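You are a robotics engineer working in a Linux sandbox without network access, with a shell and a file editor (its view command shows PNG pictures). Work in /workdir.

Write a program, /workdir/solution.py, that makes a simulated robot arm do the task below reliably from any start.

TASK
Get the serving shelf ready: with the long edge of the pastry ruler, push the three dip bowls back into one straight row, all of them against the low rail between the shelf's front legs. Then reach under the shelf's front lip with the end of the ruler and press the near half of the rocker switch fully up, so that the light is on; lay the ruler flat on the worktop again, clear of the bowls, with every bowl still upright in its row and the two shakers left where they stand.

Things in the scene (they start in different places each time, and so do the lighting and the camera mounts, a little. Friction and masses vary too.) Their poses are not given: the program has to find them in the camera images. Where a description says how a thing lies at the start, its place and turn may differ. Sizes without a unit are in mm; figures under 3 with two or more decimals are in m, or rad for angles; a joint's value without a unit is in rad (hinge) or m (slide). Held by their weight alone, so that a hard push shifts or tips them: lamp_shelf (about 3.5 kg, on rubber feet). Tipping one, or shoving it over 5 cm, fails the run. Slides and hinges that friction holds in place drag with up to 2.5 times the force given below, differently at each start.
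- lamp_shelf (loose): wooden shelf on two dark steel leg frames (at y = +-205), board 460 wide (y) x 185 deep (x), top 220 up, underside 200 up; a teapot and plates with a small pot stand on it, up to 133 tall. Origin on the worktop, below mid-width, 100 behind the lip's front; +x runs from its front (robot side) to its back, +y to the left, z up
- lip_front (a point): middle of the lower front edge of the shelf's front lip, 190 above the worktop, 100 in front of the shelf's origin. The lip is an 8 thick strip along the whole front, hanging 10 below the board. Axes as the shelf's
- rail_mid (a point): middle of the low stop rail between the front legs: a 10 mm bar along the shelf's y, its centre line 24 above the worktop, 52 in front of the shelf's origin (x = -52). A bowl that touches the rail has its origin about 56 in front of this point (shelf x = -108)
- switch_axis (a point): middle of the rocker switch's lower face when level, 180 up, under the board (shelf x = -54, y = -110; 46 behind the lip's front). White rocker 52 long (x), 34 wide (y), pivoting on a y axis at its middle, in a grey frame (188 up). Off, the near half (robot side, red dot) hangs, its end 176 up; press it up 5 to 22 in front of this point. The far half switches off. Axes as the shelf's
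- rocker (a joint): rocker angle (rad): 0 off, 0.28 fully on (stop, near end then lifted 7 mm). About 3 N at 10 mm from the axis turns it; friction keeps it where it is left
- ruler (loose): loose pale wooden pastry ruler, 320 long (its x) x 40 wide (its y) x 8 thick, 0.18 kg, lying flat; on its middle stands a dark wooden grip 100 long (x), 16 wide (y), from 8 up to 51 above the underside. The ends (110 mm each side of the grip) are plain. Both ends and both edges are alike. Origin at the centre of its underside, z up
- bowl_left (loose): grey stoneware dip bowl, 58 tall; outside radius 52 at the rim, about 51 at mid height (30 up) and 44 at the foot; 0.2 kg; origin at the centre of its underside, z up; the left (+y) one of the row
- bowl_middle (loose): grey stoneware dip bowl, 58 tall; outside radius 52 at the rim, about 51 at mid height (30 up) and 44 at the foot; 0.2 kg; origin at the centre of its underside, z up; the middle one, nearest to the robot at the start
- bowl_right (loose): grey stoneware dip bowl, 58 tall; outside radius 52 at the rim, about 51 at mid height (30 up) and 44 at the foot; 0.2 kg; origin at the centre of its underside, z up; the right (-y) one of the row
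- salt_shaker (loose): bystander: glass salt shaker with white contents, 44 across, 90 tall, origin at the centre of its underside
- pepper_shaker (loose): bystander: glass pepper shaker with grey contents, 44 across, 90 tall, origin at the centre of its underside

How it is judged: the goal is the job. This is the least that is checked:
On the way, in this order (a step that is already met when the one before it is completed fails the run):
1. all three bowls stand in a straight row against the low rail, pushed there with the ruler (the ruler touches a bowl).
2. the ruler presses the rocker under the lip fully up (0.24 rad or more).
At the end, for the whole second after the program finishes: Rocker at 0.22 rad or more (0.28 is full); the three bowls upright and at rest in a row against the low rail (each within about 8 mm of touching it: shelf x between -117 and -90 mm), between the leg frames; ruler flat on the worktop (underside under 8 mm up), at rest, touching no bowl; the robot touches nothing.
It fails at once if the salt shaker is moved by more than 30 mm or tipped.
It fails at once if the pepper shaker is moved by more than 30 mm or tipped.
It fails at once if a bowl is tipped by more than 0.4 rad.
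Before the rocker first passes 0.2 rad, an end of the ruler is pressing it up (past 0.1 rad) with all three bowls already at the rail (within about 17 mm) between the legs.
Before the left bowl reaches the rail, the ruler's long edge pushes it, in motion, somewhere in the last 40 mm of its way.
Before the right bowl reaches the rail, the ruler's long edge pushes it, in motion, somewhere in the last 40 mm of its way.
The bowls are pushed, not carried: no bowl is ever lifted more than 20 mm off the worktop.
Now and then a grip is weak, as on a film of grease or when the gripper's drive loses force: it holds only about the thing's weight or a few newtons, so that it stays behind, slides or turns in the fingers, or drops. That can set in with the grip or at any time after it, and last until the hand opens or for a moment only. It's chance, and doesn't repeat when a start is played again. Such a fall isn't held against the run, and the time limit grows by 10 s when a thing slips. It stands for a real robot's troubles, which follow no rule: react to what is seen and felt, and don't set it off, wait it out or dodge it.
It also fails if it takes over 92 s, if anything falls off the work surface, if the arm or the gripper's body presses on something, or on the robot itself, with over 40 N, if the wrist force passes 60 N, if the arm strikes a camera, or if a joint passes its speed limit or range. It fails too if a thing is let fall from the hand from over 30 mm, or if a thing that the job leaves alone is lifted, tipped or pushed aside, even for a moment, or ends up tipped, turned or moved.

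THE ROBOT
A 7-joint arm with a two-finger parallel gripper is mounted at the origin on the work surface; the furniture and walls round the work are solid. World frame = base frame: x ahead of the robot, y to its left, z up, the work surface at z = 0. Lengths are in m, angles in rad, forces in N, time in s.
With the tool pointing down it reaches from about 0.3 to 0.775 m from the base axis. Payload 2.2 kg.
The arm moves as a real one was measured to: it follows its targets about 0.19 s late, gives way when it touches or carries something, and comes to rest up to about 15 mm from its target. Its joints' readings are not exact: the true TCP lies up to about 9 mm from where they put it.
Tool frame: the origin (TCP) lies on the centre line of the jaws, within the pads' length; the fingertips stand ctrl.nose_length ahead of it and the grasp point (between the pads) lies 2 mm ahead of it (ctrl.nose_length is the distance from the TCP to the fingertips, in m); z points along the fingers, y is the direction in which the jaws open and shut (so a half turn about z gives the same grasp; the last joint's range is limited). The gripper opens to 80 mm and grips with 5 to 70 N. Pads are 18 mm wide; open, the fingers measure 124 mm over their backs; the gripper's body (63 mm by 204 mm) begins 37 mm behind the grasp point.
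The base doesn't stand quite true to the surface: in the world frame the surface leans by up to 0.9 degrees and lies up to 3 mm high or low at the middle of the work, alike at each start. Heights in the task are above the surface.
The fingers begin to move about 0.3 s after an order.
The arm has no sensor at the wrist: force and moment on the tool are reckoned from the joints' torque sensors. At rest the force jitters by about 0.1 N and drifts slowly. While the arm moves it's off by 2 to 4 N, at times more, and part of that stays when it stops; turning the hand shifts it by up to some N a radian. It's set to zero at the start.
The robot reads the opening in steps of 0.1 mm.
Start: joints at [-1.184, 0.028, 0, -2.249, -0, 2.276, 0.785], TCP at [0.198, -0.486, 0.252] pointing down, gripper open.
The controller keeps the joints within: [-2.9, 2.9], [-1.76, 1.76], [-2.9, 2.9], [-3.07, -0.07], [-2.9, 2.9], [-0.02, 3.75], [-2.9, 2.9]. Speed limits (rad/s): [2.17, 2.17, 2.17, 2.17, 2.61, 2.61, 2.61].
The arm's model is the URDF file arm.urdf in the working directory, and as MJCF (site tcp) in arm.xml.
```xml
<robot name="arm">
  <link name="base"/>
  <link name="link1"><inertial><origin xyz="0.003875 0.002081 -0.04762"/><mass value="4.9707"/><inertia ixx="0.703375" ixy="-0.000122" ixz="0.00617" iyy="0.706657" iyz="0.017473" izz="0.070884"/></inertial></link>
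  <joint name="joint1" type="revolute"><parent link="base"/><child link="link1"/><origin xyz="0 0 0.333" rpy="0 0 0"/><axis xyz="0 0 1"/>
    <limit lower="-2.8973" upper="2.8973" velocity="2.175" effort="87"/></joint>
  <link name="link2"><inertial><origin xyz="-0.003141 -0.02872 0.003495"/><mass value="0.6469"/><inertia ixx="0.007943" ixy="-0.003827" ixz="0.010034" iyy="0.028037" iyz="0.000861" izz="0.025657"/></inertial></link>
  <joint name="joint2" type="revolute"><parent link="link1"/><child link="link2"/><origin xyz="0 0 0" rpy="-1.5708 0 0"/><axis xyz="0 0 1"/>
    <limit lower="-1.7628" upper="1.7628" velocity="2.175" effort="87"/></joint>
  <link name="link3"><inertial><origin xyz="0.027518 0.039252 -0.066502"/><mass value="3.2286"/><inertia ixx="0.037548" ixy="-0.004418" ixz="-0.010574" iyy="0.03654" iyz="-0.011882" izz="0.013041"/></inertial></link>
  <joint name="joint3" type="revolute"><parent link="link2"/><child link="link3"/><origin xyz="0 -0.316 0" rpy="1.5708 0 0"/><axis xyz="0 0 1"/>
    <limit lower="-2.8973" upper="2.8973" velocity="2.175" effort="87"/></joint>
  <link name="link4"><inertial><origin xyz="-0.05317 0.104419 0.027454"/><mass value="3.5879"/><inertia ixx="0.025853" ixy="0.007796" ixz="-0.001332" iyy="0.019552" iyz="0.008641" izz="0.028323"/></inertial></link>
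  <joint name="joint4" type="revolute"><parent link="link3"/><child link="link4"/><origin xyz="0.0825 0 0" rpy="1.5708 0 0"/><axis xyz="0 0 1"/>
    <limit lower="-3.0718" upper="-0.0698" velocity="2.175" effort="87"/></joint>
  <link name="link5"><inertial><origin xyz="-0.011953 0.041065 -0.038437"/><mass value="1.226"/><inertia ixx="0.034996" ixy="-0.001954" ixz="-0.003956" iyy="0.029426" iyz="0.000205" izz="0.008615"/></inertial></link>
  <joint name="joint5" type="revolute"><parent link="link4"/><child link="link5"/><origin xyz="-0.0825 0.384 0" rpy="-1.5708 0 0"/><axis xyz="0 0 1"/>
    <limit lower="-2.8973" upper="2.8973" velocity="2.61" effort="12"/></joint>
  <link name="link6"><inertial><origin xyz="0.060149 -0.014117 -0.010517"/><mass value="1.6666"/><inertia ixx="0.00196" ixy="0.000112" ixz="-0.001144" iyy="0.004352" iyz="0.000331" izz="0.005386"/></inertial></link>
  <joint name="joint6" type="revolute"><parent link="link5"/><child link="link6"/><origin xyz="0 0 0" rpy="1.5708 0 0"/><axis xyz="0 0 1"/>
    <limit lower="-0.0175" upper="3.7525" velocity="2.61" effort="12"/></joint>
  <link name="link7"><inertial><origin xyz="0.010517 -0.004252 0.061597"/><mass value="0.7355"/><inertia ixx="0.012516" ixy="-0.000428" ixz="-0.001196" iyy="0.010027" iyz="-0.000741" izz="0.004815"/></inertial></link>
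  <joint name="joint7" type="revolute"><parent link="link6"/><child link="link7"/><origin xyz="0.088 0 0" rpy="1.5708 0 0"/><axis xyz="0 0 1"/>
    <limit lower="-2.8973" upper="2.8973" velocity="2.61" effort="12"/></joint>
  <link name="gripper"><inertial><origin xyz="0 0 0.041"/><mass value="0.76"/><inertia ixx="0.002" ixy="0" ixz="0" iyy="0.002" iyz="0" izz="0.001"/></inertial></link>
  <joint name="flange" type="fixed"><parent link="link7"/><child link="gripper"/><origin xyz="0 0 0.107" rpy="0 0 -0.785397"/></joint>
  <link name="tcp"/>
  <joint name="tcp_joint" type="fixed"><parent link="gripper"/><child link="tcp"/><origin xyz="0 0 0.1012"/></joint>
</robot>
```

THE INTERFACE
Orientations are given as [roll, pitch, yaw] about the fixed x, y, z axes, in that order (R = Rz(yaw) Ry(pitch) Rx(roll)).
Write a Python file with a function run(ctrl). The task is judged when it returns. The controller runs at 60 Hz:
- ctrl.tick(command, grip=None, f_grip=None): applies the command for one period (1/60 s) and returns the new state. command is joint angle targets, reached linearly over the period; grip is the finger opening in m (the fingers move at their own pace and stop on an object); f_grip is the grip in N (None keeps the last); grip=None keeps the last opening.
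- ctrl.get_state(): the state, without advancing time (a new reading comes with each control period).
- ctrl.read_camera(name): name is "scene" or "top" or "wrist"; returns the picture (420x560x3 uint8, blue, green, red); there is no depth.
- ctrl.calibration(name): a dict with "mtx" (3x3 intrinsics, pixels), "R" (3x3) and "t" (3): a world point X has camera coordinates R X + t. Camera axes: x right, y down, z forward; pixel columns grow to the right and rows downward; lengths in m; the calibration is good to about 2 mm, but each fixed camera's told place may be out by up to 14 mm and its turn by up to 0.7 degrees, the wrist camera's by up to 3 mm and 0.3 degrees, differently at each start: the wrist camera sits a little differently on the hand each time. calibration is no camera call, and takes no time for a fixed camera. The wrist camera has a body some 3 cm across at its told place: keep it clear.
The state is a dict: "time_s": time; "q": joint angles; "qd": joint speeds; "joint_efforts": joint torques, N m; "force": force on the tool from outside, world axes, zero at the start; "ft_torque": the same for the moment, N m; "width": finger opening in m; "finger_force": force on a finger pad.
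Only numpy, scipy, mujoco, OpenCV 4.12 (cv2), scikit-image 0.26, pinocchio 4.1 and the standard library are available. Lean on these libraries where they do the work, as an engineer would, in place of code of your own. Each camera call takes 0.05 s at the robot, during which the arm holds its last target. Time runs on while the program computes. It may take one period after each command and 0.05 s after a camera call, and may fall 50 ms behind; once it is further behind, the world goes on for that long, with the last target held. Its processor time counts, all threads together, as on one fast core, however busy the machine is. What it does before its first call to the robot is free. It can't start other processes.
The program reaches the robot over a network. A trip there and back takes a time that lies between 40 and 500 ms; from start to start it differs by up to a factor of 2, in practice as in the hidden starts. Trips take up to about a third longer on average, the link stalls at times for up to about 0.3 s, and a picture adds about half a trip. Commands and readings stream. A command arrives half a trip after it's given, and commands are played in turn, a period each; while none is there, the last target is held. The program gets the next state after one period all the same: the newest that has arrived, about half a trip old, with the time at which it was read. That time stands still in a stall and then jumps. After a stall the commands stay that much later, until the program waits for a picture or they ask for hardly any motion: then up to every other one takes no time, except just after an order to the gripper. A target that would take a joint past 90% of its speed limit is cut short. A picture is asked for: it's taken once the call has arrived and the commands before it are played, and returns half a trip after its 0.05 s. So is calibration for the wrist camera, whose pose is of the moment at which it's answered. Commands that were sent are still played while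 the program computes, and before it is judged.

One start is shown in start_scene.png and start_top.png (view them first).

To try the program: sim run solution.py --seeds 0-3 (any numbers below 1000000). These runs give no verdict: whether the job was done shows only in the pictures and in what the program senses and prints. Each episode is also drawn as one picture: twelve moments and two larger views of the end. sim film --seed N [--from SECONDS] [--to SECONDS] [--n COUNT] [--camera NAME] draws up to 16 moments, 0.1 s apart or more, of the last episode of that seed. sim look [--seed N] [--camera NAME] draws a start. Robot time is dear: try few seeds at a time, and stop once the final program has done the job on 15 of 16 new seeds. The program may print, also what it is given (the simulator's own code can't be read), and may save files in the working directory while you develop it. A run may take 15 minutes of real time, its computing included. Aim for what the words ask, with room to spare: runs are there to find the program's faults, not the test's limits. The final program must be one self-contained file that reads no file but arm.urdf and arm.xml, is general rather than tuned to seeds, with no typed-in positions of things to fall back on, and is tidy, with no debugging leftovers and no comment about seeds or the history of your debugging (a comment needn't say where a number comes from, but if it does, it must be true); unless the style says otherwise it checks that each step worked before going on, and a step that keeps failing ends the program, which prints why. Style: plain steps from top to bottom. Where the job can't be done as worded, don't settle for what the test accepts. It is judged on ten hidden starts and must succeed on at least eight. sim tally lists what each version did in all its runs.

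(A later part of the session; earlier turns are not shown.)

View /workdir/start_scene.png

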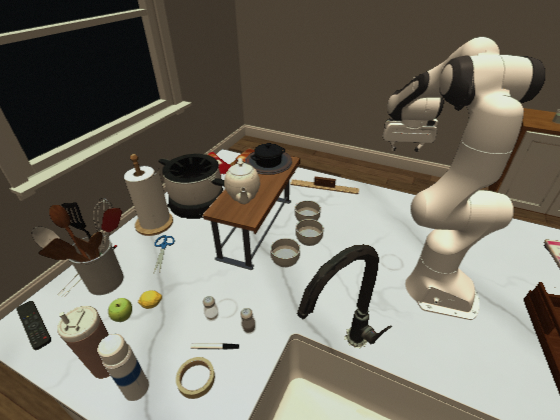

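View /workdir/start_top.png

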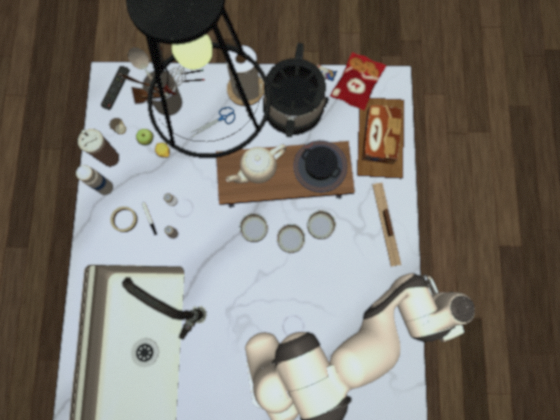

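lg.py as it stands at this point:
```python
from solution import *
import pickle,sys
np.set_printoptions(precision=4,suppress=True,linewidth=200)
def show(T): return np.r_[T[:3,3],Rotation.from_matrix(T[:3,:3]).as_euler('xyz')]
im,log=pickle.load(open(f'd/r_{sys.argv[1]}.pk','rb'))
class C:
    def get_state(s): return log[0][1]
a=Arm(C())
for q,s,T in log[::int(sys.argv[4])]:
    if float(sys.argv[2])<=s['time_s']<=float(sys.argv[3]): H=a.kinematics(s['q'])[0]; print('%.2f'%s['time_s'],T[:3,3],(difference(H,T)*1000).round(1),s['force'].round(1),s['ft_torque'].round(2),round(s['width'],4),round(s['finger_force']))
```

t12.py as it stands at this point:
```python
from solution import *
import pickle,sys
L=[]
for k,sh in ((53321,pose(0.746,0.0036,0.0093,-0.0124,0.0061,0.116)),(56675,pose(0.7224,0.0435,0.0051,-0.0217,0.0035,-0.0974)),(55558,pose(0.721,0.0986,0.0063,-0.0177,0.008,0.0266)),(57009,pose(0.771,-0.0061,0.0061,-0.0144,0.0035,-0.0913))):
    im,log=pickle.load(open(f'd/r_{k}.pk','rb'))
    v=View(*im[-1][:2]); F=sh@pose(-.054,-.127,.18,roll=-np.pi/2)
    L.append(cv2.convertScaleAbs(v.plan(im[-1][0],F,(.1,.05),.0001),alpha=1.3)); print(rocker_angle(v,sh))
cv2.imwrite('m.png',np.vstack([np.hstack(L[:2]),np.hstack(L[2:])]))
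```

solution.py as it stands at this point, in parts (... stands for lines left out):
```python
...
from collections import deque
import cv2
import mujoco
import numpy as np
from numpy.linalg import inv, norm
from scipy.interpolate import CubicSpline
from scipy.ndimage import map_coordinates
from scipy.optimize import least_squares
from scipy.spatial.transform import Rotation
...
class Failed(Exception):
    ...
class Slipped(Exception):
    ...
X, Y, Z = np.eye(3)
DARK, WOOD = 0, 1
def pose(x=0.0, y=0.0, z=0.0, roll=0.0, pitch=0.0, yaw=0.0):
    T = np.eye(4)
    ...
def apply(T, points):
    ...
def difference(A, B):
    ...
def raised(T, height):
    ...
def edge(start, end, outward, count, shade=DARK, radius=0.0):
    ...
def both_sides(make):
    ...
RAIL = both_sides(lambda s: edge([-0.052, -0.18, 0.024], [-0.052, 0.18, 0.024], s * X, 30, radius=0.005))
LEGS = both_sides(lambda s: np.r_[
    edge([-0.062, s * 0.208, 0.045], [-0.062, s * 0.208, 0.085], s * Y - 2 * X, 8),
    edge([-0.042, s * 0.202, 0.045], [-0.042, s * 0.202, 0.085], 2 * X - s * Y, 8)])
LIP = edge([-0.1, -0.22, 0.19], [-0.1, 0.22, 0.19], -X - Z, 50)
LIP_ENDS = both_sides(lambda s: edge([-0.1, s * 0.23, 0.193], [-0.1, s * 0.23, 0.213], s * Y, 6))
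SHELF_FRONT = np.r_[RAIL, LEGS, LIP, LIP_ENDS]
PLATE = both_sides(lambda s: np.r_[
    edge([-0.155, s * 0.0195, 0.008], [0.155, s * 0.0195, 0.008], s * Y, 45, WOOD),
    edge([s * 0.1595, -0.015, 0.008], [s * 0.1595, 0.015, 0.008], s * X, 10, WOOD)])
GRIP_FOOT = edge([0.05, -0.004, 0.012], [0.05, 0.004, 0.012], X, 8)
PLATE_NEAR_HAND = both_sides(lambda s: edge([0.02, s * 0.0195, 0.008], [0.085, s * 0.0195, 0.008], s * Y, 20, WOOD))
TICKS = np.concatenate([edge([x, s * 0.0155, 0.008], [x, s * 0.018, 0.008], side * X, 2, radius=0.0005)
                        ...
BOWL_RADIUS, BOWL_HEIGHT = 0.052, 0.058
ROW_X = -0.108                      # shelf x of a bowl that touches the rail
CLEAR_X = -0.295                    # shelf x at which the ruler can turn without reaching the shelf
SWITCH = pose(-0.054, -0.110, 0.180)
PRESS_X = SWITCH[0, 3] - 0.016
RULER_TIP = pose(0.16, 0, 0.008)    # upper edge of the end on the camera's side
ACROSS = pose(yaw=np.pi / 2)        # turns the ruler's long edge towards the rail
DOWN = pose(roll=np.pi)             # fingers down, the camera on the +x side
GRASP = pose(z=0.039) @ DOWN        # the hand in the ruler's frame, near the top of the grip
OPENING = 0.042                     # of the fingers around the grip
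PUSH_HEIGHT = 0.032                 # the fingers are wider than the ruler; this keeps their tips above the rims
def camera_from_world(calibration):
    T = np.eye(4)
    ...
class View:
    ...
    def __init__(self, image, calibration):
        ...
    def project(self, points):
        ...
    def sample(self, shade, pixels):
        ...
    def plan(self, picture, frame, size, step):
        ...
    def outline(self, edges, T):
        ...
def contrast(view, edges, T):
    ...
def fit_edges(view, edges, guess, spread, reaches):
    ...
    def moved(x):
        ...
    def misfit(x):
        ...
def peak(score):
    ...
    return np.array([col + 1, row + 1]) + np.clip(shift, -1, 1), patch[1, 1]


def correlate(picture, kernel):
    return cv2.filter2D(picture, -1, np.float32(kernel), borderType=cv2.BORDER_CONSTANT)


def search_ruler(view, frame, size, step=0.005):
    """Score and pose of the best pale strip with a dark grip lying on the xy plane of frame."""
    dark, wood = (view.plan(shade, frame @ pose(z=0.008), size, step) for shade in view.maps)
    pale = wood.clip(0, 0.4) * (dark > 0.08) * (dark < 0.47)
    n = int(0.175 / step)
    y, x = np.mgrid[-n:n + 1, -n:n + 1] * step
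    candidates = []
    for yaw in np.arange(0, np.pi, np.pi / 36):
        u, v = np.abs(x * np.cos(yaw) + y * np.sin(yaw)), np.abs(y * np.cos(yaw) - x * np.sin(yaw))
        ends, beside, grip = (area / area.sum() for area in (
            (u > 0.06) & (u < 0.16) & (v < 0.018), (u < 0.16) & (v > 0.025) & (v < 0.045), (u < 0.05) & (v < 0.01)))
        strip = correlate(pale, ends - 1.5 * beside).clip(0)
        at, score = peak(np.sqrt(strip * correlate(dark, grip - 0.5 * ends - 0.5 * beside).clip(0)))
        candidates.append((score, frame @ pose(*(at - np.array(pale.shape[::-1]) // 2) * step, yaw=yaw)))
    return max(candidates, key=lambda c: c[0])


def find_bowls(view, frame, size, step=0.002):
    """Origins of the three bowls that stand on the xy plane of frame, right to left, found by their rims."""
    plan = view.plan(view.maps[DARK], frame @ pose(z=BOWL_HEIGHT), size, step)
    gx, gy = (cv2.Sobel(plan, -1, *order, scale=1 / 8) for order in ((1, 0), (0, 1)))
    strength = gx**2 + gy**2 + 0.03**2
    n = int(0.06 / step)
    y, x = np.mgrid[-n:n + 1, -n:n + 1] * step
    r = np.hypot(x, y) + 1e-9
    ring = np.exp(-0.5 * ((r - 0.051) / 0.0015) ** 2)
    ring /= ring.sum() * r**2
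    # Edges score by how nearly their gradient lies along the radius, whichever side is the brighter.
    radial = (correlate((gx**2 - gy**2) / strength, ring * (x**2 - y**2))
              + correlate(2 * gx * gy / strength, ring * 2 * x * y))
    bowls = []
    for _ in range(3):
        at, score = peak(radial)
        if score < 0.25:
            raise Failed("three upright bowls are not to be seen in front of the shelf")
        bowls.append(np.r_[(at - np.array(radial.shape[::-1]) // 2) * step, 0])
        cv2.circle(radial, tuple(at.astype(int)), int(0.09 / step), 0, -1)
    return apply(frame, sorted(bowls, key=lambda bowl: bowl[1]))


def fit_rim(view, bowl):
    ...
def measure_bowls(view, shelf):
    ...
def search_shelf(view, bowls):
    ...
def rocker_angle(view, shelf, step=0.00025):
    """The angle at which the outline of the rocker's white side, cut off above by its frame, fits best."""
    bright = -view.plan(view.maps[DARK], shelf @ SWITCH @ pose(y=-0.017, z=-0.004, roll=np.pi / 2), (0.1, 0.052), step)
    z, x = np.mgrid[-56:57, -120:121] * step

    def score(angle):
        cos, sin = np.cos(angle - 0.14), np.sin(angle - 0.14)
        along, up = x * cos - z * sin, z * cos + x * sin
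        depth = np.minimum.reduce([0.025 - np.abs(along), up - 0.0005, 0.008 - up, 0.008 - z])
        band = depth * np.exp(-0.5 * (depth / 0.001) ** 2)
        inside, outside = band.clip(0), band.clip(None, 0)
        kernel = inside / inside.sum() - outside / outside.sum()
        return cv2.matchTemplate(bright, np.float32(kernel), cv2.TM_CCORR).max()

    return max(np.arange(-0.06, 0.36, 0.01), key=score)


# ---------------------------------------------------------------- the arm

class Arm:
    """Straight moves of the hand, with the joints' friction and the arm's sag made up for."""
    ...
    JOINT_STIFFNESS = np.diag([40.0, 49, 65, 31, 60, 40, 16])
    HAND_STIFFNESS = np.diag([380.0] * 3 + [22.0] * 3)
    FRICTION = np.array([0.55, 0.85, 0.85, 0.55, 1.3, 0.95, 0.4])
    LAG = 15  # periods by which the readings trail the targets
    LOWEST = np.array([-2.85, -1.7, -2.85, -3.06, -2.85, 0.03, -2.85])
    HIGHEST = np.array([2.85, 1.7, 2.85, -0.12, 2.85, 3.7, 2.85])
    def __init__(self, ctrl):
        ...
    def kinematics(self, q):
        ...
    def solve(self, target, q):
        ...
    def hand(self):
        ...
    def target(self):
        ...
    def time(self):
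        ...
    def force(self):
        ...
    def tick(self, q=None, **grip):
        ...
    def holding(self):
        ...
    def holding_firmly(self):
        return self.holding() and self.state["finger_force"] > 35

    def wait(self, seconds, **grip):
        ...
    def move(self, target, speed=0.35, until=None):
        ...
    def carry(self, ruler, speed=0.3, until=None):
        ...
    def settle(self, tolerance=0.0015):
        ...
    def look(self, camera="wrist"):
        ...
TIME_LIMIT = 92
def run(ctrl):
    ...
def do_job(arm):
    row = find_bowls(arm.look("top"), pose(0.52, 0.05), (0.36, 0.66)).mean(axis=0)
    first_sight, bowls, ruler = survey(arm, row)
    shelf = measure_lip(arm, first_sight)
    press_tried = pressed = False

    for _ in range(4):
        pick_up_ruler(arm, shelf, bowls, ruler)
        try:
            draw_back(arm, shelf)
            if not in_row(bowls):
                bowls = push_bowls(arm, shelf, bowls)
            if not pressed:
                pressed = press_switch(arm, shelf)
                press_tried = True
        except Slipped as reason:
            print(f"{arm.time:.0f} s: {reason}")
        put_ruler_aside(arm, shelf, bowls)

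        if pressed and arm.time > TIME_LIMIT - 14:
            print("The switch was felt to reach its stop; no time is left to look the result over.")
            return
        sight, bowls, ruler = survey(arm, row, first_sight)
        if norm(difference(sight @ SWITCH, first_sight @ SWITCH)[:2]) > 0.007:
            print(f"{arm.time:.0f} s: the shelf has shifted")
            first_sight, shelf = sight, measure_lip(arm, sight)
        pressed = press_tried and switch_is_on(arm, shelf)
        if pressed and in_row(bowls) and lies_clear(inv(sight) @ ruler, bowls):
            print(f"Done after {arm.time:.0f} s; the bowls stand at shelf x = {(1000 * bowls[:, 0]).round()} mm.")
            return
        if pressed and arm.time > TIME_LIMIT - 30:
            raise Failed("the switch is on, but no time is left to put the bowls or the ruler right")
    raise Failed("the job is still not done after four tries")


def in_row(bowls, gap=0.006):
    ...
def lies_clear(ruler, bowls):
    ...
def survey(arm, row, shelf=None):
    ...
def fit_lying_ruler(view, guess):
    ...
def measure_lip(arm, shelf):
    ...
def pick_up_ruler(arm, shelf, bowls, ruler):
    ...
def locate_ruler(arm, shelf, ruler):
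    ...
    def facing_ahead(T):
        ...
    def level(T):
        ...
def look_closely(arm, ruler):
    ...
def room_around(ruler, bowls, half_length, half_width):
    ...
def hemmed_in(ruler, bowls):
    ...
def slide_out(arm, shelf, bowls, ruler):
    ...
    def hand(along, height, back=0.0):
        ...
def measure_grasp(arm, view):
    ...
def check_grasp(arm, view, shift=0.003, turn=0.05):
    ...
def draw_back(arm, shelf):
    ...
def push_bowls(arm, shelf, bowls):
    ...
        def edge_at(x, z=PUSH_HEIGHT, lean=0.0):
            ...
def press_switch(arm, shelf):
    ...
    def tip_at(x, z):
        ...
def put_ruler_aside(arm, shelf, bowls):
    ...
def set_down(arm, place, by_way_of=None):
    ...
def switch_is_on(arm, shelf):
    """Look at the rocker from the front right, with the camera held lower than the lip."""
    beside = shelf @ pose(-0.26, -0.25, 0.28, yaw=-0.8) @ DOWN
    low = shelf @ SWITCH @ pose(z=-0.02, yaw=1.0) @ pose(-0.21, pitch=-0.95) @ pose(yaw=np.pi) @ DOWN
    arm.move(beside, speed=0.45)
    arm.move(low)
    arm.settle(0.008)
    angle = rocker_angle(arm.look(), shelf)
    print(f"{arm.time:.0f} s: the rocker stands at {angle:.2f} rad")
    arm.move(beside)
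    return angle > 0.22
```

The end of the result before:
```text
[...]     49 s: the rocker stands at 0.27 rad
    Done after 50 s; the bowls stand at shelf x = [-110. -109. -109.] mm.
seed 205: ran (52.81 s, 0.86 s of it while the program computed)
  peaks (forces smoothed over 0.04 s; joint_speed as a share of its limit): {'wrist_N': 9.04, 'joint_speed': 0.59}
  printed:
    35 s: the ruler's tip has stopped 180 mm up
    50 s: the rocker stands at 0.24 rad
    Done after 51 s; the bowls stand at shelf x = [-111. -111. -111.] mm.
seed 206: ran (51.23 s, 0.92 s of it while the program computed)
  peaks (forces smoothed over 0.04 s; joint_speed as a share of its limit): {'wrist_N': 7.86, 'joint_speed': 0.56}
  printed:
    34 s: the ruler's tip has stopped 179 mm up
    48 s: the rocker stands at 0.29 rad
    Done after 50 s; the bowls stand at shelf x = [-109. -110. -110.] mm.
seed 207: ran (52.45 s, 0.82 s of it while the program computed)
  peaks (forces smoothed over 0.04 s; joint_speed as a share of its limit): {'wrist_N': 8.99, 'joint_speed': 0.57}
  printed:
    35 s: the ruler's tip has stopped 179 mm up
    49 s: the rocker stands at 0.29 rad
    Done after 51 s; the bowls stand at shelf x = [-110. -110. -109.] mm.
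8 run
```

```bash
cd /workdir; cat > t14.py <<'E'
from solution import *
import pickle
np.set_printoptions(precision=1,suppress=True,linewidth=200)
def show(T): return np.r_[T[:3,3],Rotation.from_matrix(T[:3,:3]).as_euler('xyz')]
im,log=pickle.load(open('d/r_56178.pk','rb'))
class C:
    def get_state(s): return im[1][3]
    def calibration(s,n): return im[1][1]
a=Arm(C())
for i,c,n,s in im:
    if n=='wrist' and s['width']<.02:
        g=measure_grasp(a,View(i,c)); print(round(s['time_s'],1),show(g)*1000,s['finger_force'],s['force']); a.grasp=g
E
python3 t14.py; python3 lg.py 56178 54.5 58 12 2>&1 | tail -3; cat solution.py hook.py > x.py; sim run x.py --seeds 205
```

```text
14.5 [   -1.6    -0.4    40.1 -3141.6    -7.     -0.2] 69.74976539611816 [-4.3 -0.8 -0. ]
15.5 [   -1.6    -0.5    40.  -3141.6    -7.     -0.1] 69.7430956363678 [-2.9 -0.4  1.2]
20.1 [   -1.6    -0.5    40.  -3141.6    -6.6    -0.4] 69.74372506141663 [-3.5 -1.8 -1.1]
48.4 [    0.4    -0.9    42.2 -3141.6   -11.2    -0.5] 39.33898866176605 [-4.8 -2.2 -0.1]
49.5 [    0.3    -0.9    42.2 -3141.6   -11.5    -0.3] 39.33743476867676 [-3.2 -3.1  0.7]
51.8 [    0.3    -0.8    42.1 -3141.6   -13.2    -0.7] 39.33642625808716 [-3.6  0.3 -0.3]
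54.0 [    0.4    -0.8    42.2 -3141.6   -11.3    -0.7] 39.33654963970184 [-2.8  0.3 -1.3]
57.5 [   -8.9    -0.8    44.2 -3141.3  -285.2    -1. ] 39.336403012275696 [-3.4  1.  -0.9]
60.8 [   -8.9    -0.9    44.1 -3141.3  -284.4    -0.6] 39.33585047721863 [-3.2 -3.1 -1.8]
76.2 [  -1.4   -0.9   40.5 3141.1  -12.8   -1.8] 69.98989820480347 [-2.4 -2.3  0.2]
77.3 [  -1.5   -0.9   40.4 3141.1  -14.6   -2.3] 69.98989462852478 [-1.5 -2.7  3.1]
79.8 [  -1.4   -0.8   40.5 3141.1  -13.2   -2.5] 69.98934745788574 [-1.2  0.1 -0.5]
82.1 [  -1.3   -0.7   40.6 3141.1  -10.3   -2.8] 69.98940467834473 [-3.8  0.3 -1.2]
85.7 [  -0.2   -0.8   40.3 3141.2 -130.3   -1. ] 69.99666452407837 [-1.8 -1.2 -7.1]
89.4 [  -0.2   -0.9   40.3 3141.2 -107.5   -2.2] 69.99513030052185 [-3.7 -2.7 -0.4]
    self.hand_in_camera = camera_from_world(ctrl.calibration("wrist")) @ self.hand
                                            ^^^^^^^^^^^^^^^^
AttributeError: 'C' object has no attribute 'calibration'
seed 205: ran (52.93 s, 0.85 s of it while the program computed)
  peaks (forces smoothed over 0.04 s; joint_speed as a share of its limit): {'wrist_N': 9.04, 'joint_speed': 0.59}
  printed:
    key 55471
       survey 4.0 [ 0.6819  0.0304  0.0103 -0.0187  0.0024 -0.0736] [-161.2 -112.1 -209.1   10.3 -161.5  113.4] [ 0.5882 -0.4203  0.0103  0.      0.      0.3491]
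       lip [-0.0012  0.      0.      0.      0.      0.0027]
       ruler 9.4 [ 0.5785 -0.432   0.0151  0.      0.      0.3688]
       grasp 15.1 [ -2.3   0.5  39.5 -13.9  -1.6] [  77.5 -396.3   -0.3   16.2    2.9  444.7]
       grasp 16.1 [ -2.3   0.5  39.5 -14.1  -1.6] [  82.7 -401.1   86.5    6.4   -1.5  446.7]
       grasp 20.8 [ -2.3   0.5  39.5 -13.9  -1.5] [-299.7  159.8   38.5    4.3   -0.9 1567.7]
       grasp 27.5 [ -2.3   0.6  39.4 -14.   -1.8] [-251.6  220.4  211.4 -115.3    2.2 1569.6]
       row 27.5 [-110.4 -100.6 -111.6   14.9 -112.2  117.9]
       grasp 29.3 [ -2.2   0.7  39.5 -11.6  -1.7] [-135.9 -109.8  154.    -6.6  -85.6   14.9]
       grasp 31.8 [-2.1  0.7 39.6 -8.  -1.7] [ -69.2 -109.8  160.9    0.4  -95.7    0.6]
       grasp 35.4 [  -1.4    0.2   39.4 -102.1    3.3] [ -75.4 -109.9  179.4   -0.2   41.1   -2.8]
    35 s: the ruler's tip has stopped 179 mm up
       grasp 39.0 [ -1.4   0.1  39.4 -76.4   3.7] [-243.8   99.2   99.5   -2.7  -26.  1556.2]
       survey 46.3 [ 0.6808  0.0299  0.0084 -0.0187  0.0036 -0.074 ] [-111.  -109.9 -110.7    8.3 -110.7  113.5] [ 0.4321 -0.0197  0.0123  0.     -0.0337  1.5018]
    50 s: the rocker stands at 0.24 rad
    Done after 52 s; the bowls stand at shelf x = [-111. -111. -111.] mm.
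seed 205 drawn, picture: /workdir/pics/film_51_205.png
1 run
```

```bash
cd /workdir; cat > t12.py <<'E'
from solution import *
import pickle,sys
L=[]
for k,sh in ((53321,pose(0.746,0.0036,0.0093,-0.0124,0.0061,0.116)),(55471,pose(0.6807,0.0304,0.0103,-0.0187,0.0024,-0.0709))):
    im,log=pickle.load(open(f'd/r_{k}.pk','rb'))
    v=View(*im[-1][:2]); F=sh@pose(-.054,-.127,.176,roll=-np.pi/2)
    L.append(cv2.convertScaleAbs(v.plan(im[-1][0],F,(.1,.05),.0001),alpha=1.3)); print(rocker_angle(v,sh))
    p=v.plan(v.maps[0],F,(.1,.05),.0001); g=np.gradient(p,axis=0)
    xs=np.arange(250,680,25); print([200+int(g[200:400,x].argmin()) for x in xs])
cv2.imwrite('m.png',np.vstack(L))
E
python3 t12.py
```

View /workdir/m.png

```text
0.2900000000000001
[223, 220, 219, 216, 225, 224, 221, 218, 228, 233, 233, 235, 243, 243, 246, 248, 252, 259]
0.24000000000000005
[232, 357, 357, 228, 227, 236, 237, 238, 237, 239, 252, 385, 386, 256, 251, 252, 241, 242]
```

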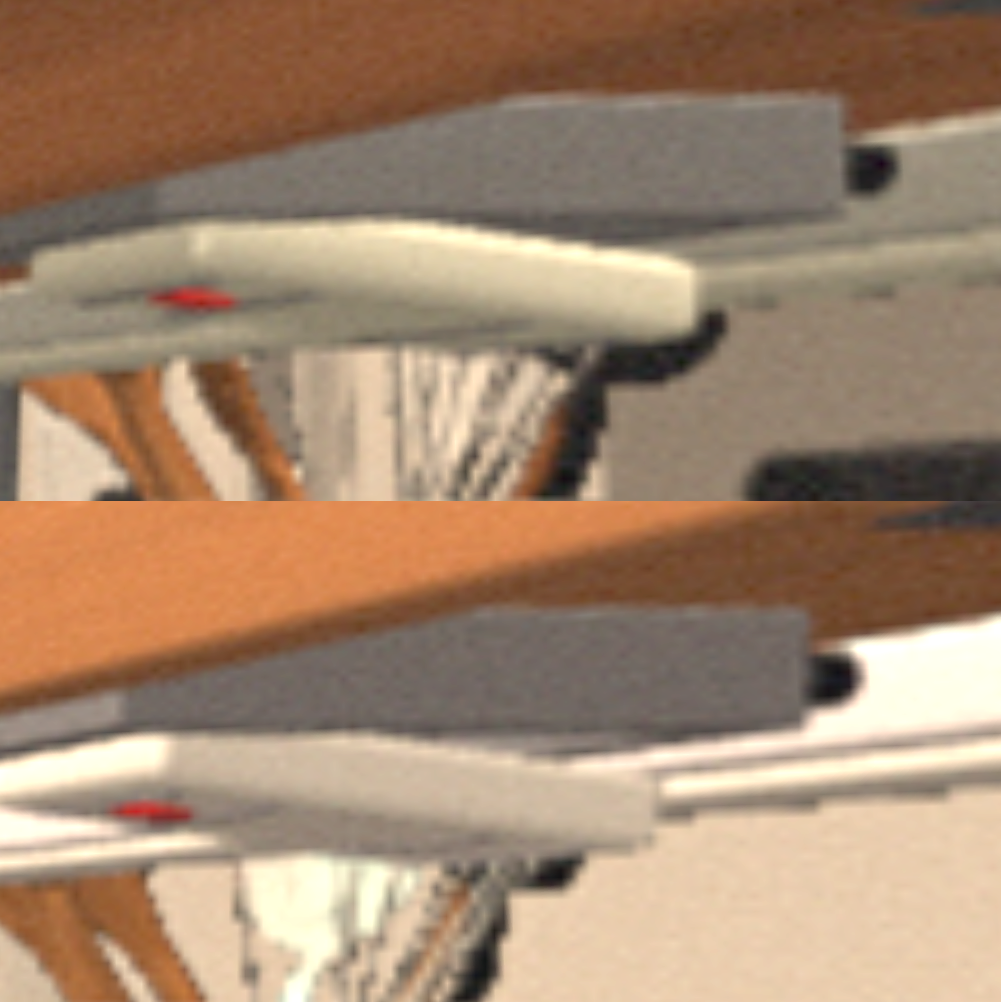

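```bash
cd /workdir; cat > t15.py <<'E'
from solution import *
import pickle
def ra(view, shelf, eps, step=0.00025):
    plan = view.plan(view.maps[DARK], shelf @ SWITCH @ pose(y=-0.017, z=-0.004, roll=np.pi / 2), (0.1, 0.052), step)
    gx, gz = (cv2.Sobel(cv2.GaussianBlur(plan,(0,0),1), -1, *order, scale=1 / 8) for order in ((1, 0), (0, 1)))
    strength=gx**2+gz**2+eps**2; A=np.dstack([(gx**2-gz**2)/strength,2*gx*gz/strength])
    z, x = np.mgrid[-56:57, -120:121] * step
    def score(angle):
        cos, sin = np.cos(angle - 0.14), np.sin(angle - 0.14)
        along, up = x * cos - z * sin, z * cos + x * sin
        depth = np.minimum.reduce([0.025 - np.abs(along), up - 0.0005, 0.008 - up, 0.008 - z])
        nz,nx=np.gradient(depth,step); w=np.exp(-.5*(depth/.0003)**2); w/=w.sum()
        return cv2.matchTemplate(A,np.float32(np.dstack([w*(nx**2-nz**2),w*2*nx*nz])),cv2.TM_CCORR).max()
    a=np.arange(-.06,.36,.01); s=np.array([score(t) for t in a]); return round(a[s.argmax()],2),round(float(s.max()),2),round(float(s[np.abs(a-a[s.argmax()])>.07].max()),2)
D=[(53321,4,(0.746,0.0036,0.0093,-0.0124,0.0061,0.116)),(53321,-1,(0.746,0.0036,0.0093,-0.0124,0.0061,0.116)),(55471,-1,(0.6807,0.0304,0.0103,-0.0187,0.0024,-0.0709)),(56675,-1,(.7243,.0436,.0083,-.0179,0,-.094)),(55558,-1,(.7228,.0993,.0099,-.017,.0035,.028)),(57009,-1,(.773,-.0057,.009,-.0158,.001,-.091)),(53897,-1,(.6445,-.0464,.0084,-.0157,.0025,-.023)),(57122,-1,(.6278,.1353,.0092,-.0178,.0006,-.0445)),(56157,-1,(.6567,.1016,.0083,-.0195,-.0007,-.108))]
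for k,i,p in D:
    im,log=pickle.load(open(f'd/r_{k}.pk','rb')); v=View(*im[i][:2]); print(k,round(rocker_angle(v,pose(*p)),2),*[ra(v,pose(*p),e) for e in (.005,.012,.025)])
E
python3 t15.py | sed 's/np.float64//g'
```

```text
53321 -0.01 ((-0.01), 0.88, 0.72) ((-0.01), 0.75, 0.56) ((-0.01), 0.54, 0.38)
53321 0.29 ((0.3), 0.87, 0.82) ((0.29), 0.75, 0.66) ((0.3), 0.54, 0.47)
55471 0.24 ((0.26), 0.79, 0.73) ((0.27), 0.68, 0.58) ((0.27), 0.49, 0.42)
56675 0.28 ((0.29), 0.86, 0.77) ((0.28), 0.74, 0.57) ((0.28), 0.51, 0.37)
55558 0.27 ((0.28), 0.65, 0.55) ((0.28), 0.48, 0.42) ((0.29), 0.35, 0.31)
57009 0.27 ((0.29), 0.82, 0.73) ((0.28), 0.66, 0.52) ((0.28), 0.46, 0.35)
53897 0.28 ((0.28), 0.87, 0.7) ((0.28), 0.76, 0.57) ((0.29), 0.56, 0.44)
57122 0.26 ((0.28), 0.87, 0.76) ((0.28), 0.75, 0.61) ((0.27), 0.55, 0.44)
56157 0.28 ((0.28), 0.89, 0.75) ((0.28), 0.8, 0.62) ((0.28), 0.6, 0.42)
```

```bash
cd /workdir; python3 - <<'E'
s=open('solution.py').read()
def rep(a,b):
    global s
    assert a in s,a
    s=s.replace(a,b)
rep('''def search_ruler(''','''def edge_directions(picture, faint):
    """Cosine and sine of twice the gradient's direction, so that it doesn't matter which side is the brighter."""
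    gx, gy = (cv2.Sobel(picture, -1, *order, scale=1 / 8) for order in ((1, 0), (0, 1)))
    return np.array([gx**2 - gy**2, 2 * gx * gy]) / (gx**2 + gy**2 + faint**2)


def match_outline(directions, weight, nx, ny):
    """At each place, how well the picture's edges run along an outline with unit normals (nx, ny)."""
    weight = weight / weight.sum()
    return correlate(directions[0], weight * (nx**2 - ny**2)) + correlate(directions[1], weight * 2 * nx * ny)


def search_ruler(''')
a=s.index("    gx, gy = (cv2.Sobel(plan"); b=s.index("    bowls = []")
s=s[:a]+'''    n = int(0.06 / step)
    y, x = np.mgrid[-n:n + 1, -n:n + 1] * step
    r = np.hypot(x, y) + 1e-9
    radial = match_outline(edge_directions(plan, 0.03), np.exp(-0.5 * ((r - 0.051) / 0.0015) ** 2), x / r, y / r)
'''+s[b:]
rep('''    bright = -view.plan(view.maps[DARK], shelf @ SWITCH @ pose(y=-0.017, z=-0.004, roll=np.pi / 2), (0.1, 0.052), step)
''','''    plan = view.plan(view.maps[DARK], shelf @ SWITCH @ pose(y=-0.017, z=-0.004, roll=np.pi / 2), (0.1, 0.052), step)
    directions = edge_directions(cv2.GaussianBlur(plan, (0, 0), 1), 0.012)
''')
a=s.index("        band = depth"); b=s.index("\n    return max(np.arange(-0.06")
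s=s[:a]+'''        nz, nx = np.gradient(depth, step)
        return match_outline(directions, np.exp(-0.5 * (depth / 0.0003) ** 2), nx, nz)[56:-56, 120:-120].max()
'''+s[b:]
rep('self.state["finger_force"] > 35','self.state["finger_force"] > 55')
rep("return angle > 0.22","return angle > 0.235")
rep('''        if pressed and arm.time > TIME_LIMIT - 30:
            raise Failed("the switch is on, but no time is left to put the bowls or the ruler right")
''','''        if press_tried and arm.time > TIME_LIMIT - 18:
            raise Failed("the result doesn't look right, and no time is left for another try")
''')
rep("The switch was felt to reach its stop; no time is left to look the result over.","The switch is pressed, but no time is left to look the result over.")
open('solution.py','w').write(s)
E
python3 t15.py | sed 's/np.float64//g' | cut -c1-12; awk 'length>120' solution.py; sim run solution.py --seeds 300-315 > final.txt; grep -v drawn final.txt | sed 's/(forces smoothed.*limit)//'
```

```text
53321 -0.01 
53321 0.29 (
55471 0.27 (
56675 0.28 (
55558 0.28 (
57009 0.28 (
53897 0.28 (
57122 0.28 (
56157 0.28 (
seed 300: ran (49.84 s, 1.16 s of it while the program computed)
  peaks : {'wrist_N': 11.63, 'joint_speed': 0.54}
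  printed:
    32 s: the ruler's tip has stopped 183 mm up
    47 s: the rocker stands at 0.29 rad
    Done after 48 s; the bowls stand at shelf x = [-109. -109. -109.] mm.
seed 301: ran (49.9 s, 1.1 s of it while the program computed)
  peaks : {'wrist_N': 8.38, 'joint_speed': 0.52}
  printed:
    32 s: the ruler's tip has stopped 182 mm up
    47 s: the rocker stands at 0.29 rad
    Done after 49 s; the bowls stand at shelf x = [-108. -108. -109.] mm.
seed 302: ran (78.9 s, 1.49 s of it while the program computed)
  peaks : {'wrist_N': 9.25, 'joint_speed': 0.59}
  printed:
    34 s: the ruler has moved in the fingers
    61 s: the ruler's tip has stopped 182 mm up
    76 s: the rocker stands at 0.30 rad
    Done after 78 s; the bowls stand at shelf x = [-110. -110. -109.] mm.
seed 303: ran (52.34 s, 1.2 s of it while the program computed)
  peaks : {'wrist_N': 8.93, 'joint_speed': 0.61}
  printed:
    34 s: the ruler's tip has stopped 178 mm up
    49 s: the rocker stands at 0.28 rad
    Done after 51 s; the bowls stand at shelf x = [-110. -110. -110.] mm.
seed 304: ran (51.83 s, 1.07 s of it while the program computed)
  peaks : {'wrist_N': 9.95, 'joint_speed': 0.61}
  printed:
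    34 s: the ruler's tip has stopped 179 mm up
    49 s: the rocker stands at 0.29 rad
    Done after 50 s; the bowls stand at shelf x = [-110. -110. -109.] mm.
seed 305: ran (59.9 s, 1.18 s of it while the program computed)
  peaks : {'wrist_N': 8.68, 'joint_speed': 0.62}
  printed:
    14 s: the grip has gone weak
    42 s: the ruler's tip has stopped 180 mm up
    57 s: the rocker stands at 0.29 rad
    Done after 59 s; the bowls stand at shelf x = [-111. -110. -110.] mm.
seed 306: ran (50.88 s, 0.99 s of it while the program computed)
  peaks : {'wrist_N': 10.69, 'joint_speed': 0.53}
  printed:
    33 s: the ruler's tip has stopped 181 mm up
    48 s: the rocker stands at 0.29 rad
    Done after 49 s; the bowls stand at shelf x = [-109. -109. -109.] mm.
seed 307: ran (53.03 s, 1.07 s of it while the program computed)
  peaks : {'wrist_N': 8.27, 'joint_speed': 0.59}
  printed:
    35 s: the ruler's tip has stopped 179 mm up
    50 s: the rocker stands at 0.29 rad
    Done after 52 s; the bowls stand at shelf x = [-111. -110. -110.] mm.
seed 308: ran (60.65 s, 1.21 s of it while the program computed)
  peaks : {'wrist_N': 10.1, 'joint_speed': 0.61}
  printed:
    14 s: the grip has gone weak
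    43 s: the ruler's tip has stopped 177 mm up
    57 s: the rocker stands at 0.29 rad
    Done after 59 s; the bowls stand at shelf x = [-110. -110. -110.] mm.
seed 309: ran (46.93 s, 1.23 s of it while the program computed)
  peaks : {'wrist_N': 7.89, 'joint_speed': 0.53}
  printed:
    29 s: the ruler's tip has stopped 179 mm up
    44 s: the rocker stands at 0.29 rad
    Done after 46 s; the bowls stand at shelf x = [-109. -109. -109.] mm.
seed 310: ran (54.85 s, 1.26 s of it while the program computed)
  peaks : {'wrist_N': 9.32, 'joint_speed': 0.53}
  printed:
    36 s: the ruler's tip has stopped 179 mm up
    52 s: the rocker stands at 0.28 rad
    Done after 53 s; the bowls stand at shelf x = [-111. -110. -110.] mm.
seed 311: ran (50.92 s, 1.09 s of it while the program computed)
  peaks : {'wrist_N': 8.31, 'joint_speed': 0.6}
  printed:
    33 s: the ruler's tip has stopped 178 mm up
    48 s: the rocker stands at 0.31 rad
    Done after 50 s; the bowls stand at shelf x = [-110. -110. -109.] mm.
seed 312: ran (51.07 s, 1.07 s of it while the program computed)
  peaks : {'wrist_N': 8.04, 'joint_speed': 0.59}
  printed:
    33 s: the ruler's tip has stopped 179 mm up
    48 s: the rocker stands at 0.30 rad
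    Done after 50 s; the bowls stand at shelf x = [-110. -110. -110.] mm.
seed 313: ran (53.04 s, 1.05 s of it while the program computed)
  peaks : {'wrist_N': 8.91, 'joint_speed': 0.59}
  printed:
    35 s: the ruler's tip has stopped 179 mm up
    50 s: the rocker stands at 0.28 rad
    Done after 52 s; the bowls stand at shelf x = [-110. -110. -110.] mm.
seed 314: ran (50.88 s, 1.12 s of it while the program computed)
  peaks : {'wrist_N': 7.8, 'joint_speed': 0.55}
  printed:
    33 s: the ruler's tip has stopped 179 mm up
    48 s: the rocker stands at 0.27 rad
    Done after 50 s; the bowls stand at shelf x = [-110. -110. -110.] mm.
seed 315: ran (50.0 s, 1.12 s of it while the program computed)
  peaks : {'wrist_N': 9.12, 'joint_speed': 0.58}
  printed:
    33 s: the ruler's tip has stopped 182 mm up
    47 s: the rocker stands at 0.28 rad
    Done after 49 s; the bowls stand at shelf x = [-110. -110. -110.] mm.
16 run
```

```bash
cd /workdir; python3 - <<'E'
import cv2,numpy as np,re
F=re.findall(r'picture: (\S+)',open('final.txt').read()); L=[]
for f in F:
    i=cv2.imread(f); a=cv2.resize(i[85:215,70:230],None,fx=1.5,fy=1.5); b=cv2.resize(i[535:665,970:1130],None,fx=1.5,fy=1.5)
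    L.append(np.hstack([a,b]))
print(len(F)); cv2.imwrite('m.png',np.vstack([np.hstack(L[k:k+4]) for k in range(0,16,4)]))
E
cat solution.py hook.py > x.py; sim run x.py --seeds 302 | tail -12 | cut -c1-130; sim tally solution.py | tail -8
```

View /workdir/m.png

```text
16
       grasp 26.2 [ 0.1  2.3 42.4 18.6  0.2] [-252.4  213.9  210.6 -116.5    3.5 1573.3]
       row 26.2 [-111.4 -120.  -110.7   12.6 -111.4  114.9]
       grasp 28.0 [ 0.1  2.3 42.3 17.1  0.6] [-137.  -109.   152.3   -4.5  -80.7   18.4]
       grasp 30.1 [ 0.1  2.3 42.4 18.5  0.7] [ -69.8 -110.1  159.9    1.   -91.8   -0.2]
       grasp 33.7 [  0.8   1.9  42.7 -56.5   0.9] [ -73.3 -110.6  182.3   -0.2   20.9   -0.6]
    34 s: the ruler's tip has stopped 182 mm up
       grasp 37.1 [  0.7   1.8  42.5 -29.1  -0.7] [-242.1   98.3   99.6   -4.3  -27.5 1554. ]
       survey 44.1 [ 0.6712  0.089   0.0037 -0.0196  0.0068  0.0128] [-110.2 -125.  -109.9    9.1 -109.5  112.6] [ 0.4222  0.0189 
    48 s: the rocker stands at 0.29 rad
    Done after 50 s; the bowls stand at shelf x = [-110. -110. -109.] mm.
seed 302 drawn, picture: /workdir/pics/film_68_302.png
1 run
version 15, x.py: 4 runs, on seeds 11,15,25,29; peak wrist force 36 N, highest fall 160 mm, largest shift of a thing to be left alone 0 mm
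version 16, x.py: 2 runs, on seeds 11,15; peak wrist force 8 N, highest fall 20 mm, largest shift of a thing to be left alone 0 mm
version 17, solution.py: 8 runs, on seeds 100-107; peak wrist force 10 N, highest fall 1 mm, largest shift of a thing to be left alone 0 mm
version 18, x.py: 2 runs, on seeds 15,25; peak wrist force 9 N, highest fall 20 mm, largest shift of a thing to be left alone 0 mm
version 19, solution.py: 8 runs, on seeds 200-207; peak wrist force 9 N, highest fall 0 mm, largest shift of a thing to be left alone 0 mm
version 20, x.py: 1 runs, on seeds 205; peak wrist force 9 N, highest fall 0 mm, largest shift of a thing to be left alone 0 mm
version 21, solution.py as it stands: 16 runs, on seeds 300-315; peak wrist force 12 N, highest fall 0 mm, largest shift of a thing to be left alone 0 mm
version 22, x.py: 1 runs, on seeds 302; peak wrist force 9 N, highest fall 0 mm, largest shift of a thing to be left alone 0 mm
```

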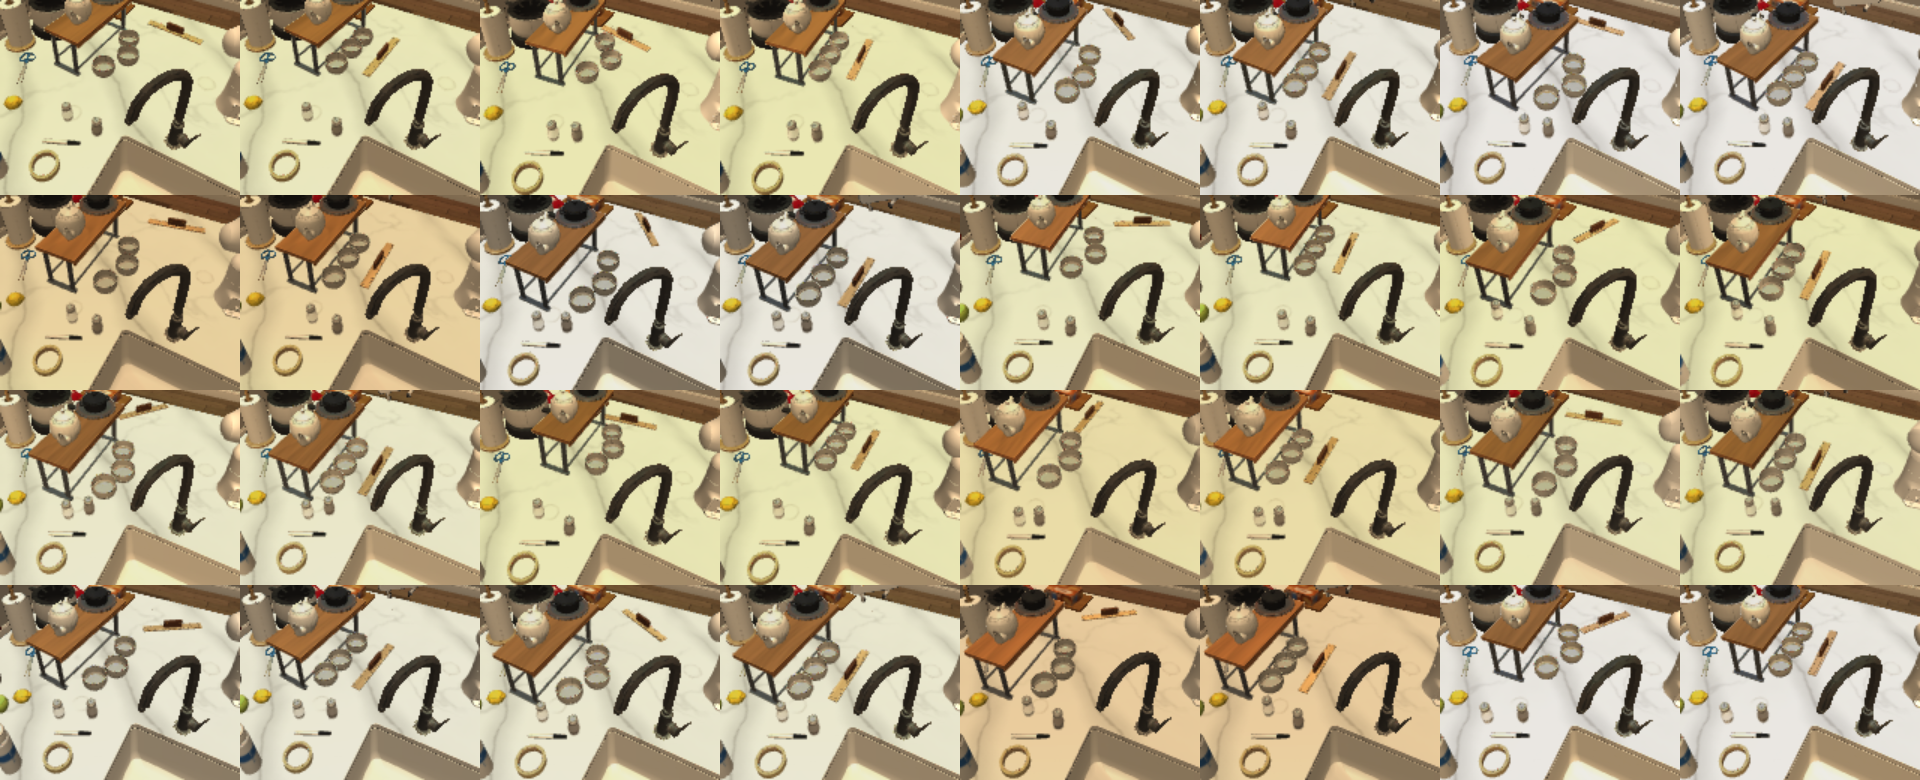

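```bash
cd /workdir; mkdir -p dev; for f in *.py d tops m.png out final.txt; do [ "$f" != solution.py ] && mv $f dev/; done; rm -rf __pycache__; ls; grep -nE "seed|show\(|pickle|open\(" solution.py; grep -n "#" solution.py | cut -c1-150; sim tally solution.py | head -16
```

```text
arm.urdf
arm.xml
dev
pics
solution.py
start_scene.png
start_top.png
27:# ---------------------------------------------------------------- geometry
63:# Outlines of the shelf and of the ruler (whose edges are rounded), each in its own frame.
80:ROW_X = -0.108                      # shelf x of a bowl that touches the rail
81:CLEAR_X = -0.295                    # shelf x at which the ruler can turn without reaching the shelf
84:RULER_TIP = pose(0.16, 0, 0.008)    # upper edge of the end on the camera's side
85:ACROSS = pose(yaw=np.pi / 2)        # turns the ruler's long edge towards the rail
86:DOWN = pose(roll=np.pi)             # fingers down, the camera on the +x side
87:GRASP = pose(z=0.039) @ DOWN        # the hand in the ruler's frame, near the top of the grip
88:OPENING = 0.042                     # of the fingers around the grip
89:PUSH_HEIGHT = 0.032                 # the fingers are wider than the ruler; this keeps their tips above the rims
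92:# ---------------------------------------------------------------- vision
272:# ---------------------------------------------------------------- the arm
277:    # The arm's give and its friction (N m), after a fit to recorded moves; the friction is set somewhat low.
281:    LAG = 15  # periods by which the readings trail the targets
296:        self.grasp = GRASP  # the hand in the held ruler's frame, as last seen
297:        self.watch = None   # a test of the hold on the ruler that must pass in every period
404:# ---------------------------------------------------------------- the job
472:    # The wrist camera sees the part of the worktop that the arm hides from the top camera.
565:        grip = ruler @ pose(along, arm.grasp[1, 3]) @ GRASP  # a grasp's y is the camera's sideways error
633:        # The arm gives way like a spring, so aiming past the rail presses the bowls home with a few newtons.
634:        # The hand leans back on the way, or the wrist would meet the shelf's front edge.
663:    # Under the load the arm and the grip give way, down and back, so the aim is well above and a little beyond.
697:        # The shut fingers may be resting on the grip, and would roll the ruler over if they opened there.
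versions 1-10: 13 runs
version 11, x.py: 3 runs, on seeds 2-4; peak wrist force 10 N, highest fall 0 mm, largest shift of a thing to be left alone 0 mm
version 12, x.py: 4 runs, on seeds 11,15,25,29; peak wrist force 9 N, highest fall 0 mm, largest shift of a thing to be left alone 0 mm
version 13, x.py: 3 runs, on seeds 11,15,29; peak wrist force 19 N, highest fall 0 mm, largest shift of a thing to be left alone 0 mm
version 14, x.py: 3 runs, on seeds 11,15,29; peak wrist force 9 N, highest fall 0 mm, largest shift of a thing to be left alone 0 mm
version 15, x.py: 4 runs, on seeds 11,15,25,29; peak wrist force 36 N, highest fall 160 mm, largest shift of a thing to be left alone 0 mm
version 16, x.py: 2 runs, on seeds 11,15; peak wrist force 8 N, highest fall 20 mm, largest shift of a thing to be left alone 0 mm
version 17, solution.py: 8 runs, on seeds 100-107; peak wrist force 10 N, highest fall 1 mm, largest shift of a thing to be left alone 0 mm
version 18, x.py: 2 runs, on seeds 15,25; peak wrist force 9 N, highest fall 20 mm, largest shift of a thing to be left alone 0 mm
version 19, solution.py: 8 runs, on seeds 200-207; peak wrist force 9 N, highest fall 0 mm, largest shift of a thing to be left alone 0 mm
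version 20, x.py: 1 runs, on seeds 205; peak wrist force 9 N, highest fall 0 mm, largest shift of a thing to be left alone 0 mm
version 21, solution.py as it stands: 16 runs, on seeds 300-315; peak wrist force 12 N, highest fall 0 mm, largest shift of a thing to be left alone 0 mm
version 22, x.py: 1 runs, on seeds 302; peak wrist force 9 N, highest fall 0 mm, largest shift of a thing to be left alone 0 mm
```

```bash
cd /workdir && ls && python3 -m py_compile solution.py && wc -l solution.py && sim tally | tail -15
```

```text
arm.urdf
arm.xml
dev
pics
solution.py
start_scene.png
start_top.png
715 solution.py
versions 1-10: 13 runs
version 11, x.py: 3 runs, on seeds 2-4; peak wrist force 10 N, highest fall 0 mm, largest shift of a thing to be left alone 0 mm
version 12, x.py: 4 runs, on seeds 11,15,25,29; peak wrist force 9 N, highest fall 0 mm, largest shift of a thing to be left alone 0 mm
version 13, x.py: 3 runs, on seeds 11,15,29; peak wrist force 19 N, highest fall 0 mm, largest shift of a thing to be left alone 0 mm
version 14, x.py: 3 runs, on seeds 11,15,29; peak wrist force 9 N, highest fall 0 mm, largest shift of a thing to be left alone 0 mm
version 15, x.py: 4 runs, on seeds 11,15,25,29; peak wrist force 36 N, highest fall 160 mm, largest shift of a thing to be left alone 0 mm
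version 16, x.py: 2 runs, on seeds 11,15; peak wrist force 8 N, highest fall 20 mm, largest shift of a thing to be left alone 0 mm
version 17, solution.py: 8 runs, on seeds 100-107; peak wrist force 10 N, highest fall 1 mm, largest shift of a thing to be left alone 0 mm
version 18, x.py: 2 runs, on seeds 15,25; peak wrist force 9 N, highest fall 20 mm, largest shift of a thing to be left alone 0 mm
version 19, solution.py: 8 runs, on seeds 200-207; peak wrist force 9 N, highest fall 0 mm, largest shift of a thing to be left alone 0 mm
version 20, x.py: 1 runs, on seeds 205; peak wrist force 9 N, highest fall 0 mm, largest shift of a thing to be left alone 0 mm
version 21, solution.py as it stands: 16 runs, on seeds 300-315; peak wrist force 12 N, highest fall 0 mm, largest shift of a thing to be left alone 0 mm
version 22, x.py: 1 runs, on seeds 302; peak wrist force 9 N, highest fall 0 mm, largest shift of a thing to be left alone 0 mm
```

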